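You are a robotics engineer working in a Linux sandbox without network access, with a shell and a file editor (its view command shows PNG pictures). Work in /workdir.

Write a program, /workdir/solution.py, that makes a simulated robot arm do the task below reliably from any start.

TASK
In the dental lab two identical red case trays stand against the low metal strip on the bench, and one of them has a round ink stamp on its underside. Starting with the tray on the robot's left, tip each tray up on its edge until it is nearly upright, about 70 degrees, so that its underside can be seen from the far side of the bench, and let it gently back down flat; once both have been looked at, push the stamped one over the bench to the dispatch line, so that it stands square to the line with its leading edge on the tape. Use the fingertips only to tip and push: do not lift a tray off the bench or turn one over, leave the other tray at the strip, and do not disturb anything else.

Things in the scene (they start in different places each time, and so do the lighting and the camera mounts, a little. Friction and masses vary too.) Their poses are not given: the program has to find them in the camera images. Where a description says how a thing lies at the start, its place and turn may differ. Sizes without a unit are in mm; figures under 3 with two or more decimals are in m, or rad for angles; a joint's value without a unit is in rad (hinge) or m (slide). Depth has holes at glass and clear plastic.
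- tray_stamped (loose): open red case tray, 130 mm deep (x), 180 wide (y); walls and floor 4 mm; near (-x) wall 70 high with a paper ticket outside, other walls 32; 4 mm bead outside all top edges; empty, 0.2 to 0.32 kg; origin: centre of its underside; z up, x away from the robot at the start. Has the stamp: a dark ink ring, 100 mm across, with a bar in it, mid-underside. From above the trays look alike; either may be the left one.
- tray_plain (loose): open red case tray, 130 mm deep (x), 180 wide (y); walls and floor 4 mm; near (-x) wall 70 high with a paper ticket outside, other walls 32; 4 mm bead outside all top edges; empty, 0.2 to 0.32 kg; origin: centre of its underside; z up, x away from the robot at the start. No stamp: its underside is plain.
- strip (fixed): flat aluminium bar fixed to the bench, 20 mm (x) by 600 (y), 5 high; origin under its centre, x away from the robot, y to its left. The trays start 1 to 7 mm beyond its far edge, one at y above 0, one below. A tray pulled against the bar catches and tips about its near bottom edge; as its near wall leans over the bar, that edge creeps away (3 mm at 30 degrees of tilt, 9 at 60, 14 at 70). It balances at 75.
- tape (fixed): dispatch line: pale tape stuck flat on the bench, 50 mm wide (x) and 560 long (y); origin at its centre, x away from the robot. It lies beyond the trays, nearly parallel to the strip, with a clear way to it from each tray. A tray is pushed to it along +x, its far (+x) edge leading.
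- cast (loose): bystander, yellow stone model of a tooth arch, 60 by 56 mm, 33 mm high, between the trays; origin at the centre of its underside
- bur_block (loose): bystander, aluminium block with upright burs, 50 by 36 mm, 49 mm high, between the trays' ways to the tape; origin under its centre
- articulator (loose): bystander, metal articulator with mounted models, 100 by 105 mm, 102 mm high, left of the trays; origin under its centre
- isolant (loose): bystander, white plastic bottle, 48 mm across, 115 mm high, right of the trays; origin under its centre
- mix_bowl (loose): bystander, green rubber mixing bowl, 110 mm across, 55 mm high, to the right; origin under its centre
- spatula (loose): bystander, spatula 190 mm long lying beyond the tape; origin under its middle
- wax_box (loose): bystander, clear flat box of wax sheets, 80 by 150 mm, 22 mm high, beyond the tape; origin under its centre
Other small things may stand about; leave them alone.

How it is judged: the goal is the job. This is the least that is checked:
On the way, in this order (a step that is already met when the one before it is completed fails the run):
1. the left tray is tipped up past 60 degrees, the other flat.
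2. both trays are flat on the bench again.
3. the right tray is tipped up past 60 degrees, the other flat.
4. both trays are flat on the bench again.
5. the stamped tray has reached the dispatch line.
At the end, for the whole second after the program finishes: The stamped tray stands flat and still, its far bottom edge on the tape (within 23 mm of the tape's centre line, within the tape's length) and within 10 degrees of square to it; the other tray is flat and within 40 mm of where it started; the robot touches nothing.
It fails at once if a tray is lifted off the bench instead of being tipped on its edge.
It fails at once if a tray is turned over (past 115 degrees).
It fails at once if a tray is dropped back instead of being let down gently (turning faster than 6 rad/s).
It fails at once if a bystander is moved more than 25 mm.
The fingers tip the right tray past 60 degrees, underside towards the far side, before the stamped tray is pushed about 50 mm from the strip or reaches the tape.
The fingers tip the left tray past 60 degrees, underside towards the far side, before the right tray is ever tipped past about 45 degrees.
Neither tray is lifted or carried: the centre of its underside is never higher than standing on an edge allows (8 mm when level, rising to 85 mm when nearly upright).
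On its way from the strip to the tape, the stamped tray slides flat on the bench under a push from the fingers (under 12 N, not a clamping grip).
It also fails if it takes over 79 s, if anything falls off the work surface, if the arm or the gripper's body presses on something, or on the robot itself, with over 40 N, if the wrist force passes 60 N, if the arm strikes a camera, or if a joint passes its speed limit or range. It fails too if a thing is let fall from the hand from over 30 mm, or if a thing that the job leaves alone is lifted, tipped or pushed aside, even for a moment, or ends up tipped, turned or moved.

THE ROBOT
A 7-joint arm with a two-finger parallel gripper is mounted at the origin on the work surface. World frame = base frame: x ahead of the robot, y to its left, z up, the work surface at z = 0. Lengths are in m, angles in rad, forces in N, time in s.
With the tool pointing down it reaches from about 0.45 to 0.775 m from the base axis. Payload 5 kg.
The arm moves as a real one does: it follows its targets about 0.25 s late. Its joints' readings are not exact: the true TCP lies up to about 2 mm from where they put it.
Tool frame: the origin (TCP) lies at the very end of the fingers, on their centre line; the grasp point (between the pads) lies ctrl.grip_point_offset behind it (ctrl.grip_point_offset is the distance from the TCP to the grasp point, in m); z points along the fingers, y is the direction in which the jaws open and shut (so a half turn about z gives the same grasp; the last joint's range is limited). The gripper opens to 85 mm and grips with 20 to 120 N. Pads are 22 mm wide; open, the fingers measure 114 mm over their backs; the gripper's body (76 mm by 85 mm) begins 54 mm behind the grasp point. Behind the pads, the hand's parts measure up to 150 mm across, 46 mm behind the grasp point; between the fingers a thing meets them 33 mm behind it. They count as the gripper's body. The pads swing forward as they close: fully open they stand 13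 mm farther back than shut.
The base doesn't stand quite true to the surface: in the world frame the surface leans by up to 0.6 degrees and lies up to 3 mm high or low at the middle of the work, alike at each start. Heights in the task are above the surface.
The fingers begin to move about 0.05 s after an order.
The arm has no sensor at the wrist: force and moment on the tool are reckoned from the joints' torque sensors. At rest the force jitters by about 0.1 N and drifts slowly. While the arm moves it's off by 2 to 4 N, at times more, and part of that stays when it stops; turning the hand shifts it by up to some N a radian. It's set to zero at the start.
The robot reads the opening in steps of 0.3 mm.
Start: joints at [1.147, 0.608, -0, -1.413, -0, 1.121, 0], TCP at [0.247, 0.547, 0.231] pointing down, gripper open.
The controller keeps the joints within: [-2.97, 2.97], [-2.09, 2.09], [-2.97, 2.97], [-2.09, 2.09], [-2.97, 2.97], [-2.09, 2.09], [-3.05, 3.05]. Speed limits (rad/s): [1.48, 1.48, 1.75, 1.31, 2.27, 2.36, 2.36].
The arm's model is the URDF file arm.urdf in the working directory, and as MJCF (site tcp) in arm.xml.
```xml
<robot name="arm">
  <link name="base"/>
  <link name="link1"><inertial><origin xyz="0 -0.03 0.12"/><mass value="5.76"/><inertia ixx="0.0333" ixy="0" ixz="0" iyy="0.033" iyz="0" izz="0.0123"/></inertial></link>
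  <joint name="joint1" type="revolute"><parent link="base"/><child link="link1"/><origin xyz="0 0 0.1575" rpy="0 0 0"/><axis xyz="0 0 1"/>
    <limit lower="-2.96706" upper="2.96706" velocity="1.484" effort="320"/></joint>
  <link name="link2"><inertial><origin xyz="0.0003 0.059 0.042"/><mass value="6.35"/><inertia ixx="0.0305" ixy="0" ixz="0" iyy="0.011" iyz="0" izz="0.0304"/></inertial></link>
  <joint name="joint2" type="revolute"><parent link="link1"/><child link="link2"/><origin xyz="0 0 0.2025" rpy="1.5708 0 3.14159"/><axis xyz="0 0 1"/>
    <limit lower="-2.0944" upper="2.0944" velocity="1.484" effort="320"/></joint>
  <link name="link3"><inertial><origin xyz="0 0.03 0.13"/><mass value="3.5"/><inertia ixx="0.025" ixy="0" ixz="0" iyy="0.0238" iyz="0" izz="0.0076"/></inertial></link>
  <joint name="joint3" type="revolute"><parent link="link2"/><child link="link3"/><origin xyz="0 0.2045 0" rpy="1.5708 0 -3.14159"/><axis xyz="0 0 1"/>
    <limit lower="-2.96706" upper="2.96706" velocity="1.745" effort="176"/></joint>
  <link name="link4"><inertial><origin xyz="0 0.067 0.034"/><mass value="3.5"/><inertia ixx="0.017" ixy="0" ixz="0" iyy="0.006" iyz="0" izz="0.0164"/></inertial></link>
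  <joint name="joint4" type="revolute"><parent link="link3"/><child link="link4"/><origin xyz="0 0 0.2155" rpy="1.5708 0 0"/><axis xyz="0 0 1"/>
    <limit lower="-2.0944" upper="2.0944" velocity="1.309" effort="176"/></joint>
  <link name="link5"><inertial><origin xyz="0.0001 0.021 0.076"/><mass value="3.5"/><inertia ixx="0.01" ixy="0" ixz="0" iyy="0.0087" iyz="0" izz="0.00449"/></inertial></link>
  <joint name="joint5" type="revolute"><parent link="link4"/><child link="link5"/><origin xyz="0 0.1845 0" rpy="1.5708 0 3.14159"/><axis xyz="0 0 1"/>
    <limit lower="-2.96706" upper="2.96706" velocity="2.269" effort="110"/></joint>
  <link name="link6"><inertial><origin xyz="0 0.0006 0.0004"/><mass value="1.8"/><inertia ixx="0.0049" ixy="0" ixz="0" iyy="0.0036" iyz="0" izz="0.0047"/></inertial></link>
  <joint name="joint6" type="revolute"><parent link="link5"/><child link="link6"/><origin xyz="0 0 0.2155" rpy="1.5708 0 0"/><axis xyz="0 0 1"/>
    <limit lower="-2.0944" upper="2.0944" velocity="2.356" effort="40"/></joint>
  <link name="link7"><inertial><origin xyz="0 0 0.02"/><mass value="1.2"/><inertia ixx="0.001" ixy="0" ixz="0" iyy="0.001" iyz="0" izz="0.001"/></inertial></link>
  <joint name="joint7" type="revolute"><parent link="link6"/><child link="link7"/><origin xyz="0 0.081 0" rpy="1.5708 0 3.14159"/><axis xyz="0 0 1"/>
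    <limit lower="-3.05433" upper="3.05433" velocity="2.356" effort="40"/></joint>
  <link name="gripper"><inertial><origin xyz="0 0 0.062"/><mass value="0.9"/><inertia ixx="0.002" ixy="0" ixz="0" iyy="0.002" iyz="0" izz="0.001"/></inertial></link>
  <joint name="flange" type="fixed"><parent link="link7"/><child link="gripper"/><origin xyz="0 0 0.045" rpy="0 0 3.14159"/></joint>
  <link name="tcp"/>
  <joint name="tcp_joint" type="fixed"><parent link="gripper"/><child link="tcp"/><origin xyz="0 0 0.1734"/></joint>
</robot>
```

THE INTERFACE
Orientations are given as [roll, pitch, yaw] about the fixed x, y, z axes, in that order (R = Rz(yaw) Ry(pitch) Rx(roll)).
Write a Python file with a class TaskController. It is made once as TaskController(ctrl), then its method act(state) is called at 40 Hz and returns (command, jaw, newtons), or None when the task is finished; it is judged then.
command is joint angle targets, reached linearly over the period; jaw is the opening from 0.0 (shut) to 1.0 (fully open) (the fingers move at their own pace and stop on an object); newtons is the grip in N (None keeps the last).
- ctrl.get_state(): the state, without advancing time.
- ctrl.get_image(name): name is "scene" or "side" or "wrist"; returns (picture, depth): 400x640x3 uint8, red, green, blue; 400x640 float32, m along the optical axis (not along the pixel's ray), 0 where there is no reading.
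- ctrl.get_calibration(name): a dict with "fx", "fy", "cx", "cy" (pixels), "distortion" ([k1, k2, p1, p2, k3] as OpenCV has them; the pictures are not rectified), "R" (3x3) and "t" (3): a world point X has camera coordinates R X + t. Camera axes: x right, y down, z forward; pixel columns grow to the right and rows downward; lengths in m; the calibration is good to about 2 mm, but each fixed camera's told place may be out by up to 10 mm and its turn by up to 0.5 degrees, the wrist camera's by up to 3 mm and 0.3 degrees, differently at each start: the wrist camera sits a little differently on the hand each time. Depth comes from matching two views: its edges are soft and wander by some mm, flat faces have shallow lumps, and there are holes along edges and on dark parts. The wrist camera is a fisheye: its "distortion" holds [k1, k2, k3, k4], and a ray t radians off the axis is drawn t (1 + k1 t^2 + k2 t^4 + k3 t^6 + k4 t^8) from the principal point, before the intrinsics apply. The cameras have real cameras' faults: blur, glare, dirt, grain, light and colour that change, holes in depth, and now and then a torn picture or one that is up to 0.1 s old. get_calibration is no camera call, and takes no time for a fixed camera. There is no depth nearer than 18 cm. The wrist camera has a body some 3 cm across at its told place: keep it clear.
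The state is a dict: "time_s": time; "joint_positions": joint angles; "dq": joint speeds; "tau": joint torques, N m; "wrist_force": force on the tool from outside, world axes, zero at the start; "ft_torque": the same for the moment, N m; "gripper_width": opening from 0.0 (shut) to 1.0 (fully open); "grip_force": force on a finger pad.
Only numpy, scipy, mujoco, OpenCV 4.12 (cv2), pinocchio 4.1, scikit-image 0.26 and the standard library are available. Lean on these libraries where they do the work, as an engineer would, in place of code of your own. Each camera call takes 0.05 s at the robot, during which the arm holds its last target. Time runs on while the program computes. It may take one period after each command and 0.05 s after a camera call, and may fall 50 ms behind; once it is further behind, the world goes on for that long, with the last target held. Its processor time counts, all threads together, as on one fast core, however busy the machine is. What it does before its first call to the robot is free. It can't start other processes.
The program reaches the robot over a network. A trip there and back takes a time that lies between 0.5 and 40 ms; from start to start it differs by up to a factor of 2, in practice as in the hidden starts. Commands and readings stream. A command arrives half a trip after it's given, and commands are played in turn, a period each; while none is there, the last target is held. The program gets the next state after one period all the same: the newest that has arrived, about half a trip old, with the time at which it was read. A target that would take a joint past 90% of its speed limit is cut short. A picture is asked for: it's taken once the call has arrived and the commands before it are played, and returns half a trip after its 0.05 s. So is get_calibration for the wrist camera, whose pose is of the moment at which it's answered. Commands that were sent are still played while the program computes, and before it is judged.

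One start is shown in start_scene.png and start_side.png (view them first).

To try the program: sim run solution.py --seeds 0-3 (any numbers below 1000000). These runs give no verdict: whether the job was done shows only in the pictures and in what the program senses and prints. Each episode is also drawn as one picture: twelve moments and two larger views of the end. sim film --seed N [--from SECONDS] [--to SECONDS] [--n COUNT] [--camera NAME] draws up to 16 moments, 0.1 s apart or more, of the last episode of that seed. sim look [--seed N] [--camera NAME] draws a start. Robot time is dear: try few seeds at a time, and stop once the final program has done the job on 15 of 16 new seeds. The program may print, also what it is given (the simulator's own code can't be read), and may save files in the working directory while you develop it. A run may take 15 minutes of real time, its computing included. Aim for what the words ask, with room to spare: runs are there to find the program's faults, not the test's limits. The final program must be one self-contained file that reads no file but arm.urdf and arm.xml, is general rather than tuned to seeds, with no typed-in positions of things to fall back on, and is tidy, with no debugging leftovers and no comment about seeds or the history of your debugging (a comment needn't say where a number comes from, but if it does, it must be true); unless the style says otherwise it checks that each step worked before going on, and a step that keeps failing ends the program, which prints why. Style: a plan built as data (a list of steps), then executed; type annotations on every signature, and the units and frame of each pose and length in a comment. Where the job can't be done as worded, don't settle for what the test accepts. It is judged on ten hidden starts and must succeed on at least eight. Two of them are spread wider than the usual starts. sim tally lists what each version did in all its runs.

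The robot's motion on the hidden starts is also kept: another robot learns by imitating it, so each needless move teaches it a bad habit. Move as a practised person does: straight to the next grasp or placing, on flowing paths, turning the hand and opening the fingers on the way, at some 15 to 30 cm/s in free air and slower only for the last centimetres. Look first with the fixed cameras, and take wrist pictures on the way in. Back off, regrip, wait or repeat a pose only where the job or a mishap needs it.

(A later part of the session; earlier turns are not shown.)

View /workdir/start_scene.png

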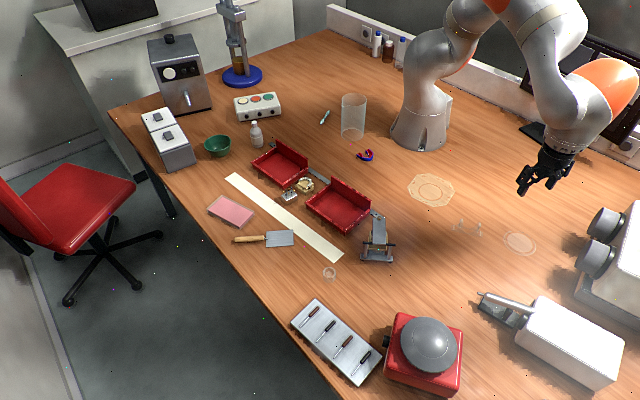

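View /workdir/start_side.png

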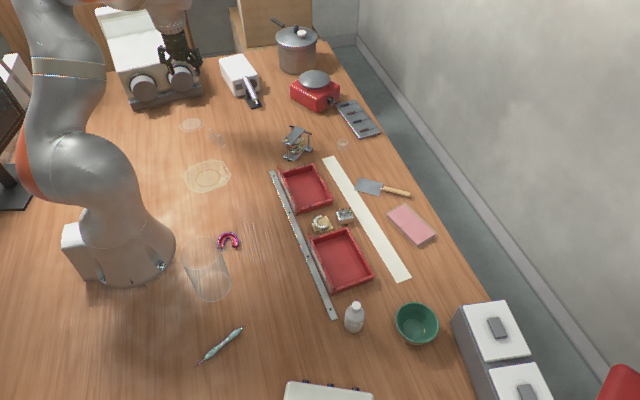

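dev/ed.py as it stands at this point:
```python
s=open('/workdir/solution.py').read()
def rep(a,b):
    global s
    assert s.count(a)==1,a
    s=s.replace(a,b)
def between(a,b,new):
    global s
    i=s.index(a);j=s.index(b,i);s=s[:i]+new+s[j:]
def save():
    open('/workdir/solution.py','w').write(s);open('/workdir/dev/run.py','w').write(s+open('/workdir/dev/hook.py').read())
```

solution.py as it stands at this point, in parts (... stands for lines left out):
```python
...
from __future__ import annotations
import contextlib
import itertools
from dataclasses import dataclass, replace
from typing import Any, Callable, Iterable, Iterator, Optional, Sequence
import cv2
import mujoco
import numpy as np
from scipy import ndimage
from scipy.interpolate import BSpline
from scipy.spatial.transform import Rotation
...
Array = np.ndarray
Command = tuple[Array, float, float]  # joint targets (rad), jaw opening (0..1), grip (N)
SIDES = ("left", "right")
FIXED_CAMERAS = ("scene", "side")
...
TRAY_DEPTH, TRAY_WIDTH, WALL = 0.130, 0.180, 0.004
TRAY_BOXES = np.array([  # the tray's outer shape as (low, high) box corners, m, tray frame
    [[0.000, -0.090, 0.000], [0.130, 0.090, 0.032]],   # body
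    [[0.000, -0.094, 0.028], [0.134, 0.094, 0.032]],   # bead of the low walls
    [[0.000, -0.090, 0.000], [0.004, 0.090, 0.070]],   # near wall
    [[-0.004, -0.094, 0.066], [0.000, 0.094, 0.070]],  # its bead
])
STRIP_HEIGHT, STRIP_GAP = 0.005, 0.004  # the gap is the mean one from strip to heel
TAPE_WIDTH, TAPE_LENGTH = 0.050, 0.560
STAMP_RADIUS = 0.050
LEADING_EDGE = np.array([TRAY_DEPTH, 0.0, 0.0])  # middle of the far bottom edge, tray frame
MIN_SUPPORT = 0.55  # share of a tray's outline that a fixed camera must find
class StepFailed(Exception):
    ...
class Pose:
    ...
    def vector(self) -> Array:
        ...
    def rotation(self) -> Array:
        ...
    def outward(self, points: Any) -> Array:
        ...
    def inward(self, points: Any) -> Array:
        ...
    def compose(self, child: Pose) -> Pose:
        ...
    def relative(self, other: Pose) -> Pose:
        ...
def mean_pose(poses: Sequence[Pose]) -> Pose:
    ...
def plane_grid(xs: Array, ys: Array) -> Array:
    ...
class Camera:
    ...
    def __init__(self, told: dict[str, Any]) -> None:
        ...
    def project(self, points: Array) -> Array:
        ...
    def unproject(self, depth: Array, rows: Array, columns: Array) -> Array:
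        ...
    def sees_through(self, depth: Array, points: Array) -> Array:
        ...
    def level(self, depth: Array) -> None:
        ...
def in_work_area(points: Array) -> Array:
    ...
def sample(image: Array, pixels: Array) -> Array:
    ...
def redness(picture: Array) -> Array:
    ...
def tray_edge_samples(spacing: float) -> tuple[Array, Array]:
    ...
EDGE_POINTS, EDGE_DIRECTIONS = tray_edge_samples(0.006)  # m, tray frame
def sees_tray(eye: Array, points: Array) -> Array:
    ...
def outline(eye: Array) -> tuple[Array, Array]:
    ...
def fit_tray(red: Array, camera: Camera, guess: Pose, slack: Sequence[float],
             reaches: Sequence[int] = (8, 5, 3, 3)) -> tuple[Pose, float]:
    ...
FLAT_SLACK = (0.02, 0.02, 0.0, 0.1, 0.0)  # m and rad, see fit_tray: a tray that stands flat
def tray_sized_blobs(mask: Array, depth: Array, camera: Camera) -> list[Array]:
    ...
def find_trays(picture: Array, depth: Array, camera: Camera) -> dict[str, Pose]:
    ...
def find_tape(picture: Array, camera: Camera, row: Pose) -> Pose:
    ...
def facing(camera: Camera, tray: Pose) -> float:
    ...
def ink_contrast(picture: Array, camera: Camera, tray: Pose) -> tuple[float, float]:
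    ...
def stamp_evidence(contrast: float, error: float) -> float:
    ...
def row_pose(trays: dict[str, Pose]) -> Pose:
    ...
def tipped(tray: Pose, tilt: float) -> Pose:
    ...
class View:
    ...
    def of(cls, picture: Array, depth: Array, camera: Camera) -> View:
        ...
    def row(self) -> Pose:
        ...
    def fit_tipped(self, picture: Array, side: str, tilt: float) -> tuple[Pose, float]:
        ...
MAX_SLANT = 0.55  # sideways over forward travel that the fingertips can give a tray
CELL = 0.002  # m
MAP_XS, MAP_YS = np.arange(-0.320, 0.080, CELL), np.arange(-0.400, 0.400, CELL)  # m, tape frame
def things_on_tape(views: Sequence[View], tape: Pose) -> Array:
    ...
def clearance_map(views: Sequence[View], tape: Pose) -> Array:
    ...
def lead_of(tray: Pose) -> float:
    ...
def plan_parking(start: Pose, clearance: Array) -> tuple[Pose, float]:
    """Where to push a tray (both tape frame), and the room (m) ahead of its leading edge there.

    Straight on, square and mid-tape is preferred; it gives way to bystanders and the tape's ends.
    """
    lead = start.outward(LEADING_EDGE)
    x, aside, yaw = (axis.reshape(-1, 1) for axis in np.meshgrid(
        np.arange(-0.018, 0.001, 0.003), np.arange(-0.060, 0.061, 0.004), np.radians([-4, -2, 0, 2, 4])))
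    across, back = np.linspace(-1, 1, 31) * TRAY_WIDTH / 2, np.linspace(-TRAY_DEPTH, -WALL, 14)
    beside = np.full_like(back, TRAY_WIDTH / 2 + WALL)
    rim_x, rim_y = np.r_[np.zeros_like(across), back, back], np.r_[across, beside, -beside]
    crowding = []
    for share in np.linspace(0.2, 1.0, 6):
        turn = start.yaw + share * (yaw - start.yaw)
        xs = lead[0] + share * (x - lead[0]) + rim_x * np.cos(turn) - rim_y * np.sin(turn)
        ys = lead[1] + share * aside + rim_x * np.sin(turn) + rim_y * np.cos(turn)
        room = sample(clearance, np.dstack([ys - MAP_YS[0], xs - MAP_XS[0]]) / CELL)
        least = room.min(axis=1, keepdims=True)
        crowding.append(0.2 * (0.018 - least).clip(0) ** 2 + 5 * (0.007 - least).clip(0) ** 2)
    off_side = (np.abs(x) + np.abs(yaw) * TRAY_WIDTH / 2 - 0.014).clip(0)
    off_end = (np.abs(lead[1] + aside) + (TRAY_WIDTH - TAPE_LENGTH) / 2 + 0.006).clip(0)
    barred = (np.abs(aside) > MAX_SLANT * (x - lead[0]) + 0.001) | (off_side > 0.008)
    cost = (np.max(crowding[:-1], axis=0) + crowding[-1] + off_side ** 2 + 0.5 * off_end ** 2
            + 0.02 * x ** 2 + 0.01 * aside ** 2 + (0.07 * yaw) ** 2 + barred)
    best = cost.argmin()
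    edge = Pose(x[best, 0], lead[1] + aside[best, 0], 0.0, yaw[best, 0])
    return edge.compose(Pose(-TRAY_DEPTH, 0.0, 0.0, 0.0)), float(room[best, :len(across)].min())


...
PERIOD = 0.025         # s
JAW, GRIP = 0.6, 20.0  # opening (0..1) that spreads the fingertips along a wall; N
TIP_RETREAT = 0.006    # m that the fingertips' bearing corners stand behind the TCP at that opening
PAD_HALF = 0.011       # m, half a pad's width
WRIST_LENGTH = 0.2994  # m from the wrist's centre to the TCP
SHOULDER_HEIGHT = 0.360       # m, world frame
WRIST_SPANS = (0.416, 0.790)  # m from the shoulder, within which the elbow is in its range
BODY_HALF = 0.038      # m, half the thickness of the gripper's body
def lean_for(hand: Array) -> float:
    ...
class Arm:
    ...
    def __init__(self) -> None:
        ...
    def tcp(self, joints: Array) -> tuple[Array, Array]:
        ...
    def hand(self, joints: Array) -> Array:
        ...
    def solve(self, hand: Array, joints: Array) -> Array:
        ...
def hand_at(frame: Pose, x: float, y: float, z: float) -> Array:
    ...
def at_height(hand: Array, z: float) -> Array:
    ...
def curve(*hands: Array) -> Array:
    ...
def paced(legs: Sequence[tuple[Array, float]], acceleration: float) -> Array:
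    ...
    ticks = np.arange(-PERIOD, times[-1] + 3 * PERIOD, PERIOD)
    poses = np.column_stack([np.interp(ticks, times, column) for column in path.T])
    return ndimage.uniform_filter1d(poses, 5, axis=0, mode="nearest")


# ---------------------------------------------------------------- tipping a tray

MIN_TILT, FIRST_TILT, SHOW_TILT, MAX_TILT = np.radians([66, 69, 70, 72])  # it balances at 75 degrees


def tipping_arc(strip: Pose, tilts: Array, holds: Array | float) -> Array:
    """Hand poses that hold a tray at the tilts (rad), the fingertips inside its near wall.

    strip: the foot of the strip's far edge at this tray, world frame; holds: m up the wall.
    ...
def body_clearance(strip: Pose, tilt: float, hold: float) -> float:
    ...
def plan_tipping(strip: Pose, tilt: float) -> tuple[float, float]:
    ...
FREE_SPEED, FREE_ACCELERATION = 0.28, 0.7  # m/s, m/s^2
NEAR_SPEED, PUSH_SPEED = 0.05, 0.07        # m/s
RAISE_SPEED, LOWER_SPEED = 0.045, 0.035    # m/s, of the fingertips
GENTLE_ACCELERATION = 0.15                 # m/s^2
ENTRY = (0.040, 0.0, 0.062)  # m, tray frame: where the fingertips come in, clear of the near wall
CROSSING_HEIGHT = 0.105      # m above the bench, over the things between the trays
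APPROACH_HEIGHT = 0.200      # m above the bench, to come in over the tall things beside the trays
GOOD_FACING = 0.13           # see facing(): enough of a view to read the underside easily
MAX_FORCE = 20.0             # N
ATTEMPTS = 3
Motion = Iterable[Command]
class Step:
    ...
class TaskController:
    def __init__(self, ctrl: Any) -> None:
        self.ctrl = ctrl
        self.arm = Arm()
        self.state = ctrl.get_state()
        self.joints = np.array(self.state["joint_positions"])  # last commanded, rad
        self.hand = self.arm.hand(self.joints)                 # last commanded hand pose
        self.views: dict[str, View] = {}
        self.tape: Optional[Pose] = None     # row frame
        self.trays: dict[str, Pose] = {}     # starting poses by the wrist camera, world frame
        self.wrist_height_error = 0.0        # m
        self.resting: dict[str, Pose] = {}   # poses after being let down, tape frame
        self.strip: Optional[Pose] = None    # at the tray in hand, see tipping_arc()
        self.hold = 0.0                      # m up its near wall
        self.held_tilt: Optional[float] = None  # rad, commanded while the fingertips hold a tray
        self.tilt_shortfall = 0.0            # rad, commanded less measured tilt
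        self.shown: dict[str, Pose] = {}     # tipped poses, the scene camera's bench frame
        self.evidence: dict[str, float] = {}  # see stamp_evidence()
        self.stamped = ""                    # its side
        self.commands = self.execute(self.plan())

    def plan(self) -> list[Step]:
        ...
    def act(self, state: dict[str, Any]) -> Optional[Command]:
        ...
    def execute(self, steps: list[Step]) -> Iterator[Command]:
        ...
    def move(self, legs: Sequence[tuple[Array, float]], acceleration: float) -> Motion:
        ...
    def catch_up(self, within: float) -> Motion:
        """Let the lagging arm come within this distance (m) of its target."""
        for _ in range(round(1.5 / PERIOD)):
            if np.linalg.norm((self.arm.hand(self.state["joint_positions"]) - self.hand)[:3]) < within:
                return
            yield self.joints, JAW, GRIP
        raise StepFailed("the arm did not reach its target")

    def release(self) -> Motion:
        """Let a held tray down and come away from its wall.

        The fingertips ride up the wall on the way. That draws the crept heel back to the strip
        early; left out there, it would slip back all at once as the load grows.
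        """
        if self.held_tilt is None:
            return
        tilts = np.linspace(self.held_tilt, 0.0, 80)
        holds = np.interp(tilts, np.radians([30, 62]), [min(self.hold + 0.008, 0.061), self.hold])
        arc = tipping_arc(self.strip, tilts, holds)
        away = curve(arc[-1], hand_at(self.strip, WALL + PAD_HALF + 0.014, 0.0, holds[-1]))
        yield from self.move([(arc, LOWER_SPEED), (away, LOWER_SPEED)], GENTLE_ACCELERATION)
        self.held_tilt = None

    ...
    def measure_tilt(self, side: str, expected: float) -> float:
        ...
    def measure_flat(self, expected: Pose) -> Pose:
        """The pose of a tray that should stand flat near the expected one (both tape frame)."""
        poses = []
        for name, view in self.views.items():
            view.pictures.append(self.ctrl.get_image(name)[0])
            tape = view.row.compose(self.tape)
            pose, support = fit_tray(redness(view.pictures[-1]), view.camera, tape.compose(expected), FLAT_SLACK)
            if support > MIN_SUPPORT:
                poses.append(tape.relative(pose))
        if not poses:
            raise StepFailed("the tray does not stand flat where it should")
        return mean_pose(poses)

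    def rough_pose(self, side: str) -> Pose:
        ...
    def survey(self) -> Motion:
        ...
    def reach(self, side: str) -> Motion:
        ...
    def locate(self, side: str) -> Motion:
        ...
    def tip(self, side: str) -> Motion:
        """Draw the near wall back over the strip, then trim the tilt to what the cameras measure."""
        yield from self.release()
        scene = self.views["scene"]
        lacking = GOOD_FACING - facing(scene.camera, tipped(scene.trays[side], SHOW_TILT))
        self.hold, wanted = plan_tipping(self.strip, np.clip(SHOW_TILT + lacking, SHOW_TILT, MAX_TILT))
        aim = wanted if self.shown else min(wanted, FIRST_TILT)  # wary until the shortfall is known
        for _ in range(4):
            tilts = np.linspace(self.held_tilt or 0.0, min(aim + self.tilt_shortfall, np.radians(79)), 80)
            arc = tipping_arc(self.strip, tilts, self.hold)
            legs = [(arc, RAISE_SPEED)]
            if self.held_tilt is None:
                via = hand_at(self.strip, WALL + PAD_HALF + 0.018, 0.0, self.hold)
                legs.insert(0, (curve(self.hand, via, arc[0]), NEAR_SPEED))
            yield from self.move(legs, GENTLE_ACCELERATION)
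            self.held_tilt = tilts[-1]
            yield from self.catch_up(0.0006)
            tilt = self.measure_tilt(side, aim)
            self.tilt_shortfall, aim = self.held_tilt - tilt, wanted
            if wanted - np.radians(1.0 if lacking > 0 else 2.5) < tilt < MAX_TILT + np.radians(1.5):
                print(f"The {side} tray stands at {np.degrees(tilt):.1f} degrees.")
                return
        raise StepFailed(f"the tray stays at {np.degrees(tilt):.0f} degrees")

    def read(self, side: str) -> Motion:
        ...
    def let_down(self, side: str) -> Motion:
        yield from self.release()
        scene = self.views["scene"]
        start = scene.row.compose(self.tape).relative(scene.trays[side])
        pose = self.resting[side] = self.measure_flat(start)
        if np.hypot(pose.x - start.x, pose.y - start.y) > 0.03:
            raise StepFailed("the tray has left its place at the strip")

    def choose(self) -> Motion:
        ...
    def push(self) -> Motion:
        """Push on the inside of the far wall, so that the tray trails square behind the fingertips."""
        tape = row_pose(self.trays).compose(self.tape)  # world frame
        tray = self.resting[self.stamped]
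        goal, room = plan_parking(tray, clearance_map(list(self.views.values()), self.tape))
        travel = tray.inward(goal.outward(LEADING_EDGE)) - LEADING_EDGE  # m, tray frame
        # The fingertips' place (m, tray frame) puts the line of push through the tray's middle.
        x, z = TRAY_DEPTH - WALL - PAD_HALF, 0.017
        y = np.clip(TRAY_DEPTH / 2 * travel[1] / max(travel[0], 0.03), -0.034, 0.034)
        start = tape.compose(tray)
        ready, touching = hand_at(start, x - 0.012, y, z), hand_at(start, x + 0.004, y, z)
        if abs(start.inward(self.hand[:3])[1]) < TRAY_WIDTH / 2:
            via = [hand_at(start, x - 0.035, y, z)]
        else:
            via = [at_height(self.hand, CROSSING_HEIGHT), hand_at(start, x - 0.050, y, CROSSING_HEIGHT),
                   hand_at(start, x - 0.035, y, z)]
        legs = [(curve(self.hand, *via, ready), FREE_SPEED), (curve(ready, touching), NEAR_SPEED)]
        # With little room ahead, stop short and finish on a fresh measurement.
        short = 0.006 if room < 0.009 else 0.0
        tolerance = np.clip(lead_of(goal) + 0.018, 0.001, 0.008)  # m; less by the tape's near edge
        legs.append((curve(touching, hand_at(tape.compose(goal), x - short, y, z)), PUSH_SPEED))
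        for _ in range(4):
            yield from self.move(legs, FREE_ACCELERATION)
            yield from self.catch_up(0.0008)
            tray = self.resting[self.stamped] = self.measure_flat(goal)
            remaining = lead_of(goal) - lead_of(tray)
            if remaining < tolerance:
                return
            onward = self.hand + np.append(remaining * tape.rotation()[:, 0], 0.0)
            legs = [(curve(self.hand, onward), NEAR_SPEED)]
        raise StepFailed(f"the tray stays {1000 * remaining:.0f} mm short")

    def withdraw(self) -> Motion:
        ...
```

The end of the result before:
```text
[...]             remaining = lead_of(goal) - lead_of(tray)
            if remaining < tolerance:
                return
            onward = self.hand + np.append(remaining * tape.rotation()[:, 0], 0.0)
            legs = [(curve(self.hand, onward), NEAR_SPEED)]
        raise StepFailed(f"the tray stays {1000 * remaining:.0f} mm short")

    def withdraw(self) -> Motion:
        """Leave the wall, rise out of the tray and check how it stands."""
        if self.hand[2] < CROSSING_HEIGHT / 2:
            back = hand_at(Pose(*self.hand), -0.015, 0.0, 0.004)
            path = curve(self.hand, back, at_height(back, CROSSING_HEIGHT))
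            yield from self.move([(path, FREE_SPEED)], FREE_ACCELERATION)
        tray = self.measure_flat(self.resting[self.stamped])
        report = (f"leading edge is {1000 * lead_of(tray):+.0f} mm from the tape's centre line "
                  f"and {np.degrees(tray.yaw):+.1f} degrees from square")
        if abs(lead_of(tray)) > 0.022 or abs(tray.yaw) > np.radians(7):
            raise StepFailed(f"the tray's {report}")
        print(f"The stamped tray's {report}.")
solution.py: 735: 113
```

```bash
cd /workdir; python3 - <<'E'
import cv2,numpy as np
O=[]
for f in('film_23_6','film_22_4','film_22_7','film_22_0','film_22_6'):
    O.append(cv2.resize(cv2.imread(f'pics/{f}.png')[850:910,170:450],None,fx=6,fy=6,interpolation=cv2.INTER_CUBIC))
cv2.imwrite('pics/o.png',np.vstack(O))
E
```

View /workdir/pics/o.png

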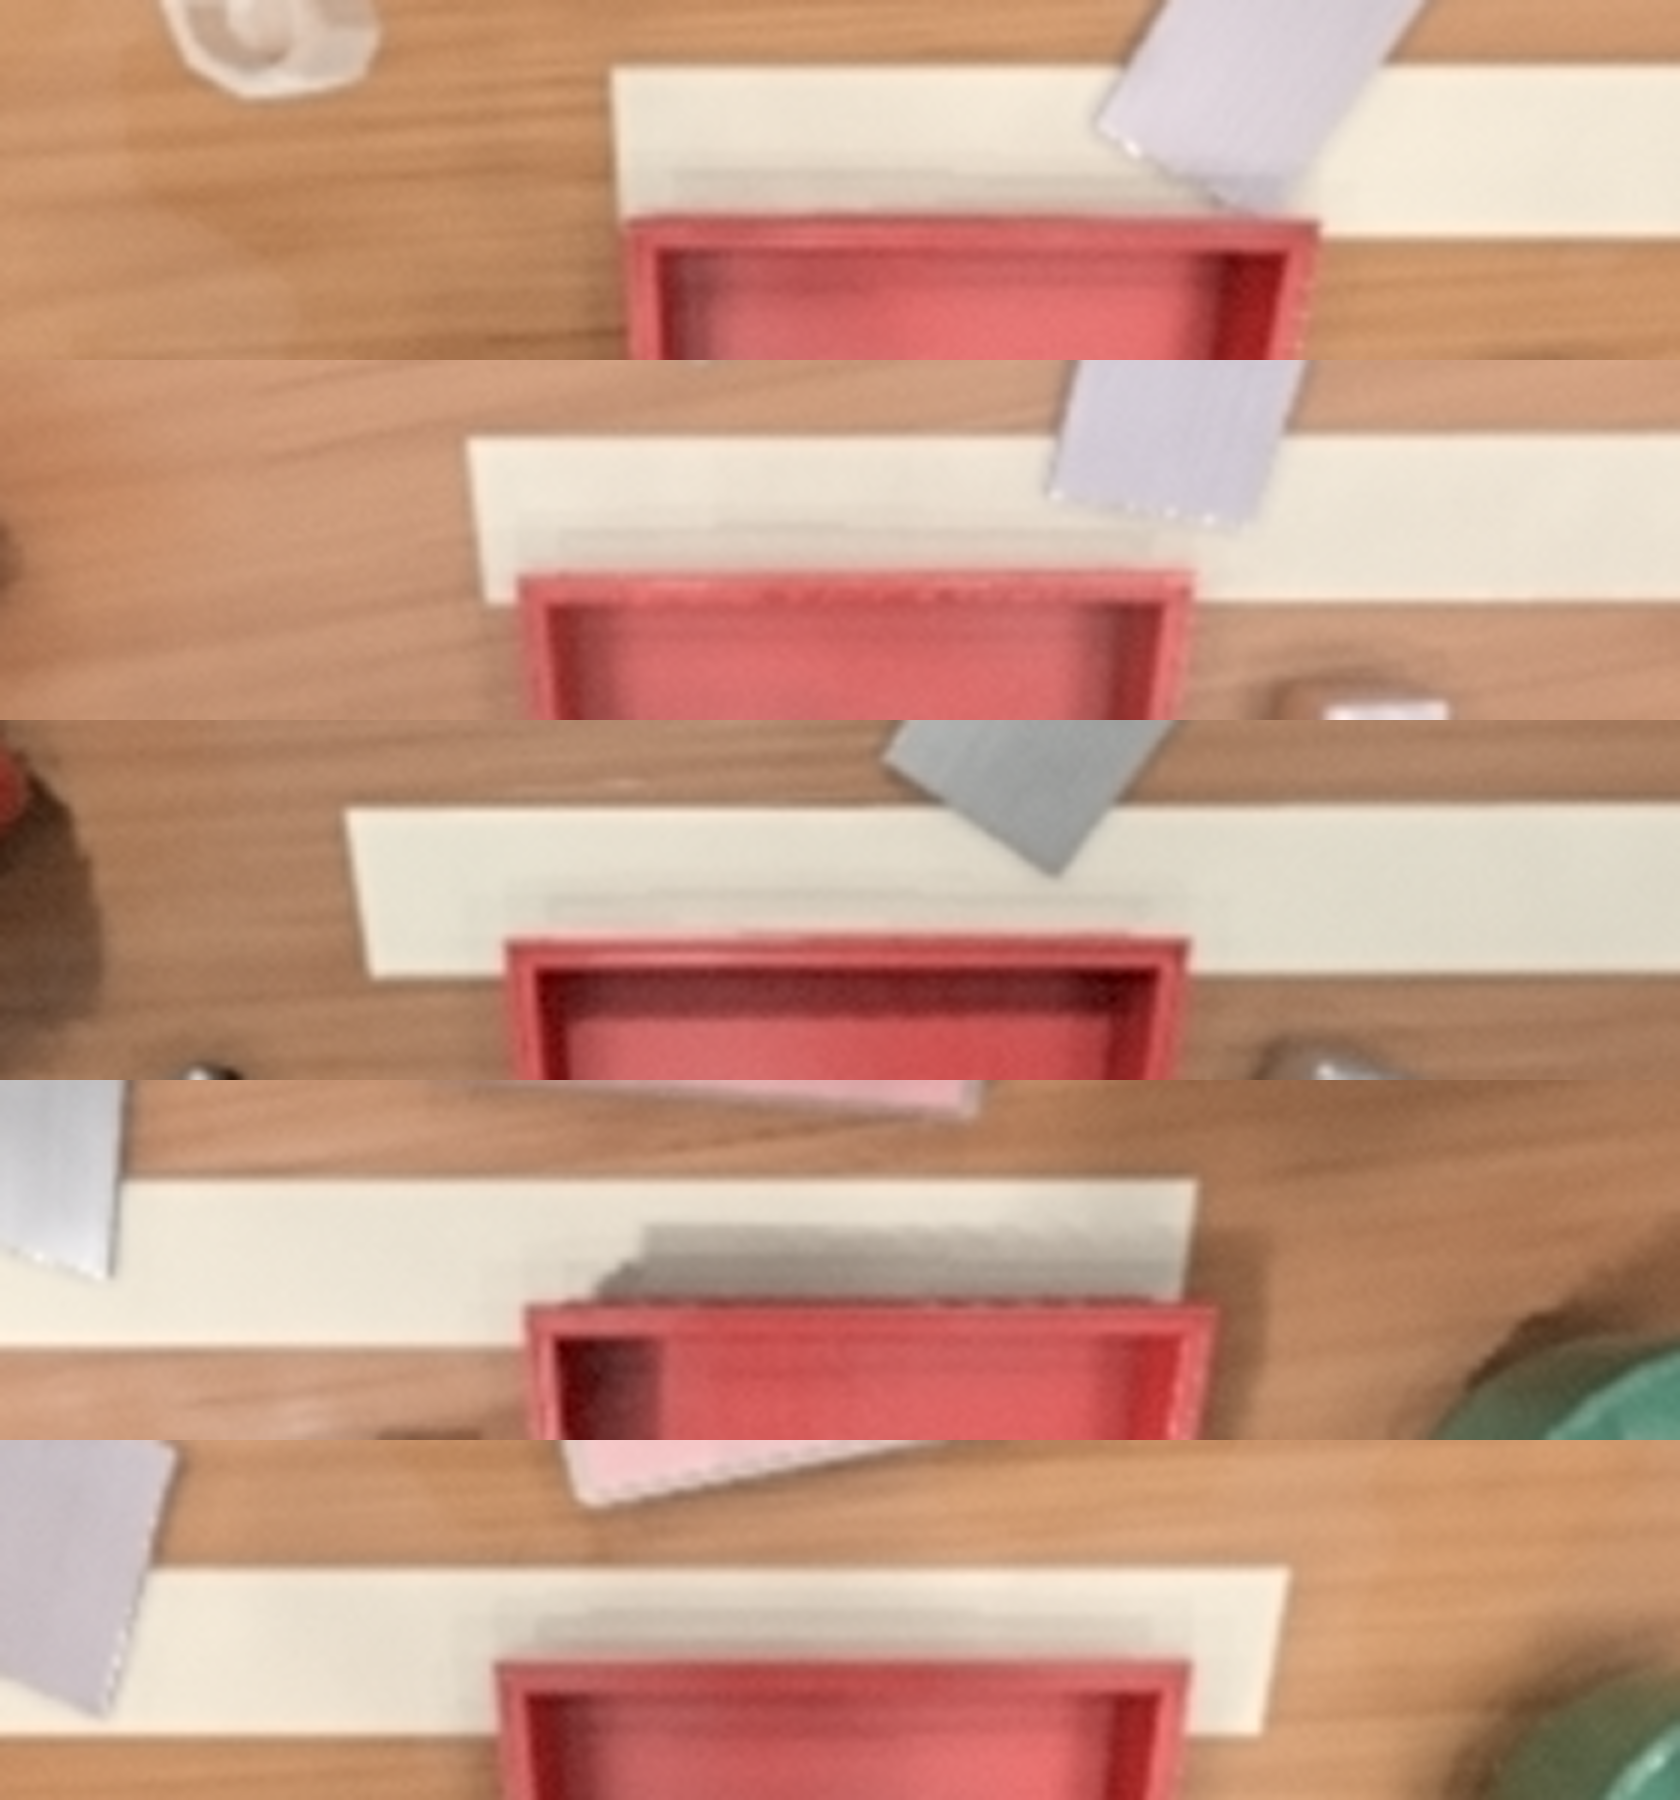

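```bash
cd /workdir/dev; python3 - <<'E'
from ed import *
rep("MIN_TILT, FIRST_TILT, SHOW_TILT, MAX_TILT = np.radians([66, 69, 70, 72])  # it balances at 75 degrees",
"""MIN_TILT, SHOW_TILT, MAX_TILT = np.radians([66, 70, 72])  # a tray balances at 75 degrees
DEGREE = np.radians(1.0)""")
rep("        aim = wanted if self.shown else min(wanted, FIRST_TILT)  # wary until the shortfall is known\n",
"""        least = max(wanted - (1.0 if lacking > 0 else 2.5) * DEGREE, MIN_TILT - DEGREE)
        # The first stroke stays clear of the balance point, the more so while the shortfall is unknown.
        aim = min(wanted, SHOW_TILT + (DEGREE if self.shown else -DEGREE))
""")
rep("if wanted - np.radians(1.0 if lacking > 0 else 2.5) < tilt < MAX_TILT + np.radians(1.5):","if least < tilt < MAX_TILT + 1.5 * DEGREE:")
between('        for _ in range(round(1.5 / PERIOD)):','    def release','''        for _ in range(round(1.0 / PERIOD)):
            lag = np.linalg.norm((self.arm.hand(self.state["joint_positions"]) - self.hand)[:3])  # m
            if lag < within:
                return
            yield self.joints, JAW, GRIP
        if lag > 0.004:
            raise StepFailed("the arm did not reach its target")

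''')
rep('''            tape = view.row.compose(self.tape)
            pose, support = fit_tray(redness(view.pictures[-1]), view.camera,''','''            red, tape = redness(view.pictures[-1]), view.row.compose(self.tape)  # tape: bench frame
            pose, support = fit_tray(red, view.camera,''')
between('        self.tape: Optional[Pose]','        self.commands =','''        self.tape: Optional[Pose] = None        # row frame
        self.trays: dict[str, Pose] = {}        # starting poses by the wrist camera, world frame
        self.wrist_height_error = 0.0           # m, along world z
        self.resting: dict[str, Pose] = {}      # latest poses of the flat trays, tape frame
        self.strip: Optional[Pose] = None       # at the tray in hand, world frame; see tipping_arc()
        self.hold = 0.0                         # m up that tray's near wall
        self.held_tilt: Optional[float] = None  # rad, commanded while the fingertips hold a tray
        self.tilt_shortfall = 0.0               # rad, commanded less measured tilt
        self.shown: dict[str, Pose] = {}        # tipped poses, the scene camera's bench frame
        self.evidence: dict[str, float] = {}    # see stamp_evidence()
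        self.stamped = ""                       # the stamped tray's side
''')
rep("relative(scene.trays[side])\n","relative(scene.trays[side])  # tape frame\n")
rep("        start = tape.compose(tray)\n","        start = tape.compose(tray)  # world frame\n")
rep("    x, aside, yaw = (axis","    # Candidates for the leading edge, tape frame: its x (m), its shift along y (m) and its yaw (rad).\n    x, aside, yaw = (axis")
rep("    across, back = np.linspace","    # The tray's front and sides, m from the middle of its leading edge along the tray's axes.\n    across, back = np.linspace")
rep("    off_side = (","    # How far (m) the edge's corners reach into a margin at the tape's side and at its ends.\n    off_side = (")
save()
E
cd ..; sim run solution.py --seeds 100-107 | tee dev/f1.txt; sim film --seed 100 --from 6 --to 6.2 --n 1 --camera scene; file pics/part*
```

```text
seed 100: ran (22.07 s)
  peaks (forces smoothed over 0.04 s; joint_speed as a share of its limit): {'wrist_N': 4.69, 'joint_speed': 0.38}
  printed:
    The left tray stands at 70.0 degrees.
    Ink contrast on the left underside: 0.05 +- 0.02.
    The right tray stands at 70.0 degrees.
    Ink contrast on the right underside: 0.45 +- 0.03.
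    The right tray has the stamp.
    The stamped tray's leading edge is -1 mm from the tape's centre line and -0.3 degrees from square.
    Done.
seed 101: ran (21.5 s)
  peaks (forces smoothed over 0.04 s; joint_speed as a share of its limit): {'wrist_N': 4.35, 'joint_speed': 0.36}
  printed:
    The left tray stands at 70.6 degrees.
    Ink contrast on the left underside: 0.04 +- 0.02.
    The right tray stands at 71.5 degrees.
    Ink contrast on the right underside: 0.48 +- 0.03.
    The right tray has the stamp.
    The stamped tray's leading edge is -2 mm from the tape's centre line and -0.5 degrees from square.
    Done.
seed 102: ran (22.9 s)
  peaks (forces smoothed over 0.04 s; joint_speed as a share of its limit): {'wrist_N': 4.89, 'joint_speed': 0.37}
  printed:
    The left tray stands at 69.0 degrees.
    Ink contrast on the left underside: 0.60 +- 0.02.
    The right tray stands at 70.6 degrees.
    Ink contrast on the right underside: 0.01 +- 0.03.
    The left tray has the stamp.
    The stamped tray's leading edge is -15 mm from the tape's centre line and -0.4 degrees from square.
    Done.
seed 103: ran (22.5 s)
  peaks (forces smoothed over 0.04 s; joint_speed as a share of its limit): {'wrist_N': 5.68, 'joint_speed': 0.4}
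  printed:
    The left tray stands at 69.8 degrees.
    Ink contrast on the left underside: 0.48 +- 0.01.
    The right tray stands at 71.1 degrees.
    Ink contrast on the right underside: 0.03 +- 0.00.
    The left tray has the stamp.
    The stamped tray's leading edge is -17 mm from the tape's centre line and -1.0 degrees from square.
    Done.
seed 104: ran (21.67 s)
  peaks (forces smoothed over 0.04 s; joint_speed as a share of its limit): {'wrist_N': 4.62, 'joint_speed': 0.38}
  printed:
    The left tray stands at 69.5 degrees.
    Ink contrast on the left underside: 0.01 +- 0.02.
    The right tray stands at 70.3 degrees.
    Ink contrast on the right underside: 0.39 +- 0.02.
    The right tray has the stamp.
    The stamped tray's leading edge is +1 mm from the tape's centre line and -0.3 degrees from square.
    Done.
seed 105: ran (22.22 s)
  peaks (forces smoothed over 0.04 s; joint_speed as a share of its limit): {'wrist_N': 4.29, 'joint_speed': 0.35}
  printed:
    The left tray stands at 68.7 degrees.
    Ink contrast on the left underside: 0.69 +- 0.02.
    The right tray stands at 71.6 degrees.
    Ink contrast on the right underside: -0.00 +- 0.01.
    The left tray has the stamp.
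    The stamped tray's leading edge is -10 mm from the tape's centre line and -0.4 degrees from square.
    Done.
seed 106: ran (21.97 s)
  peaks (forces smoothed over 0.04 s; joint_speed as a share of its limit): {'wrist_N': 5.13, 'joint_speed': 0.39}
  printed:
    The left tray stands at 70.2 degrees.
    Ink contrast on the left underside: 0.05 +- 0.01.
    The right tray stands at 70.5 degrees.
    Ink contrast on the right underside: 0.62 +- 0.03.
    The right tray has the stamp.
    The stamped tray's leading edge is -1 mm from the tape's centre line and -0.1 degrees from square.
    Done.
seed 107: ran (21.76 s)
  peaks (forces smoothed over 0.04 s; joint_speed as a share of its limit): {'wrist_N': 4.6, 'joint_speed': 0.37}
  printed:
    The left tray stands at 69.8 degrees.
    Ink contrast on the left underside: -0.02 +- 0.01.
    The right tray stands at 71.2 degrees.
    Ink contrast on the right underside: 0.40 +- 0.01.
    The right tray has the stamp.
    The stamped tray's leading edge is +1 mm from the tape's centre line and -1.2 degrees from square.
    Done.
seed 100 drawn, picture: /workdir/pics/film_31_100.png
seed 101 drawn, picture: /workdir/pics/film_31_101.png
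seed 102 drawn, picture: /workdir/pics/film_31_102.png
seed 103 drawn, picture: /workdir/pics/film_31_103.png
seed 104 drawn, picture: /workdir/pics/film_31_104.png
seed 105 drawn, picture: /workdir/pics/film_31_105.png
seed 106 drawn, picture: /workdir/pics/film_31_106.png
seed 107 drawn, picture: /workdir/pics/film_31_107.png
8 run
picture: /workdir/pics/part_2_100.png
bash: file: command not found
```

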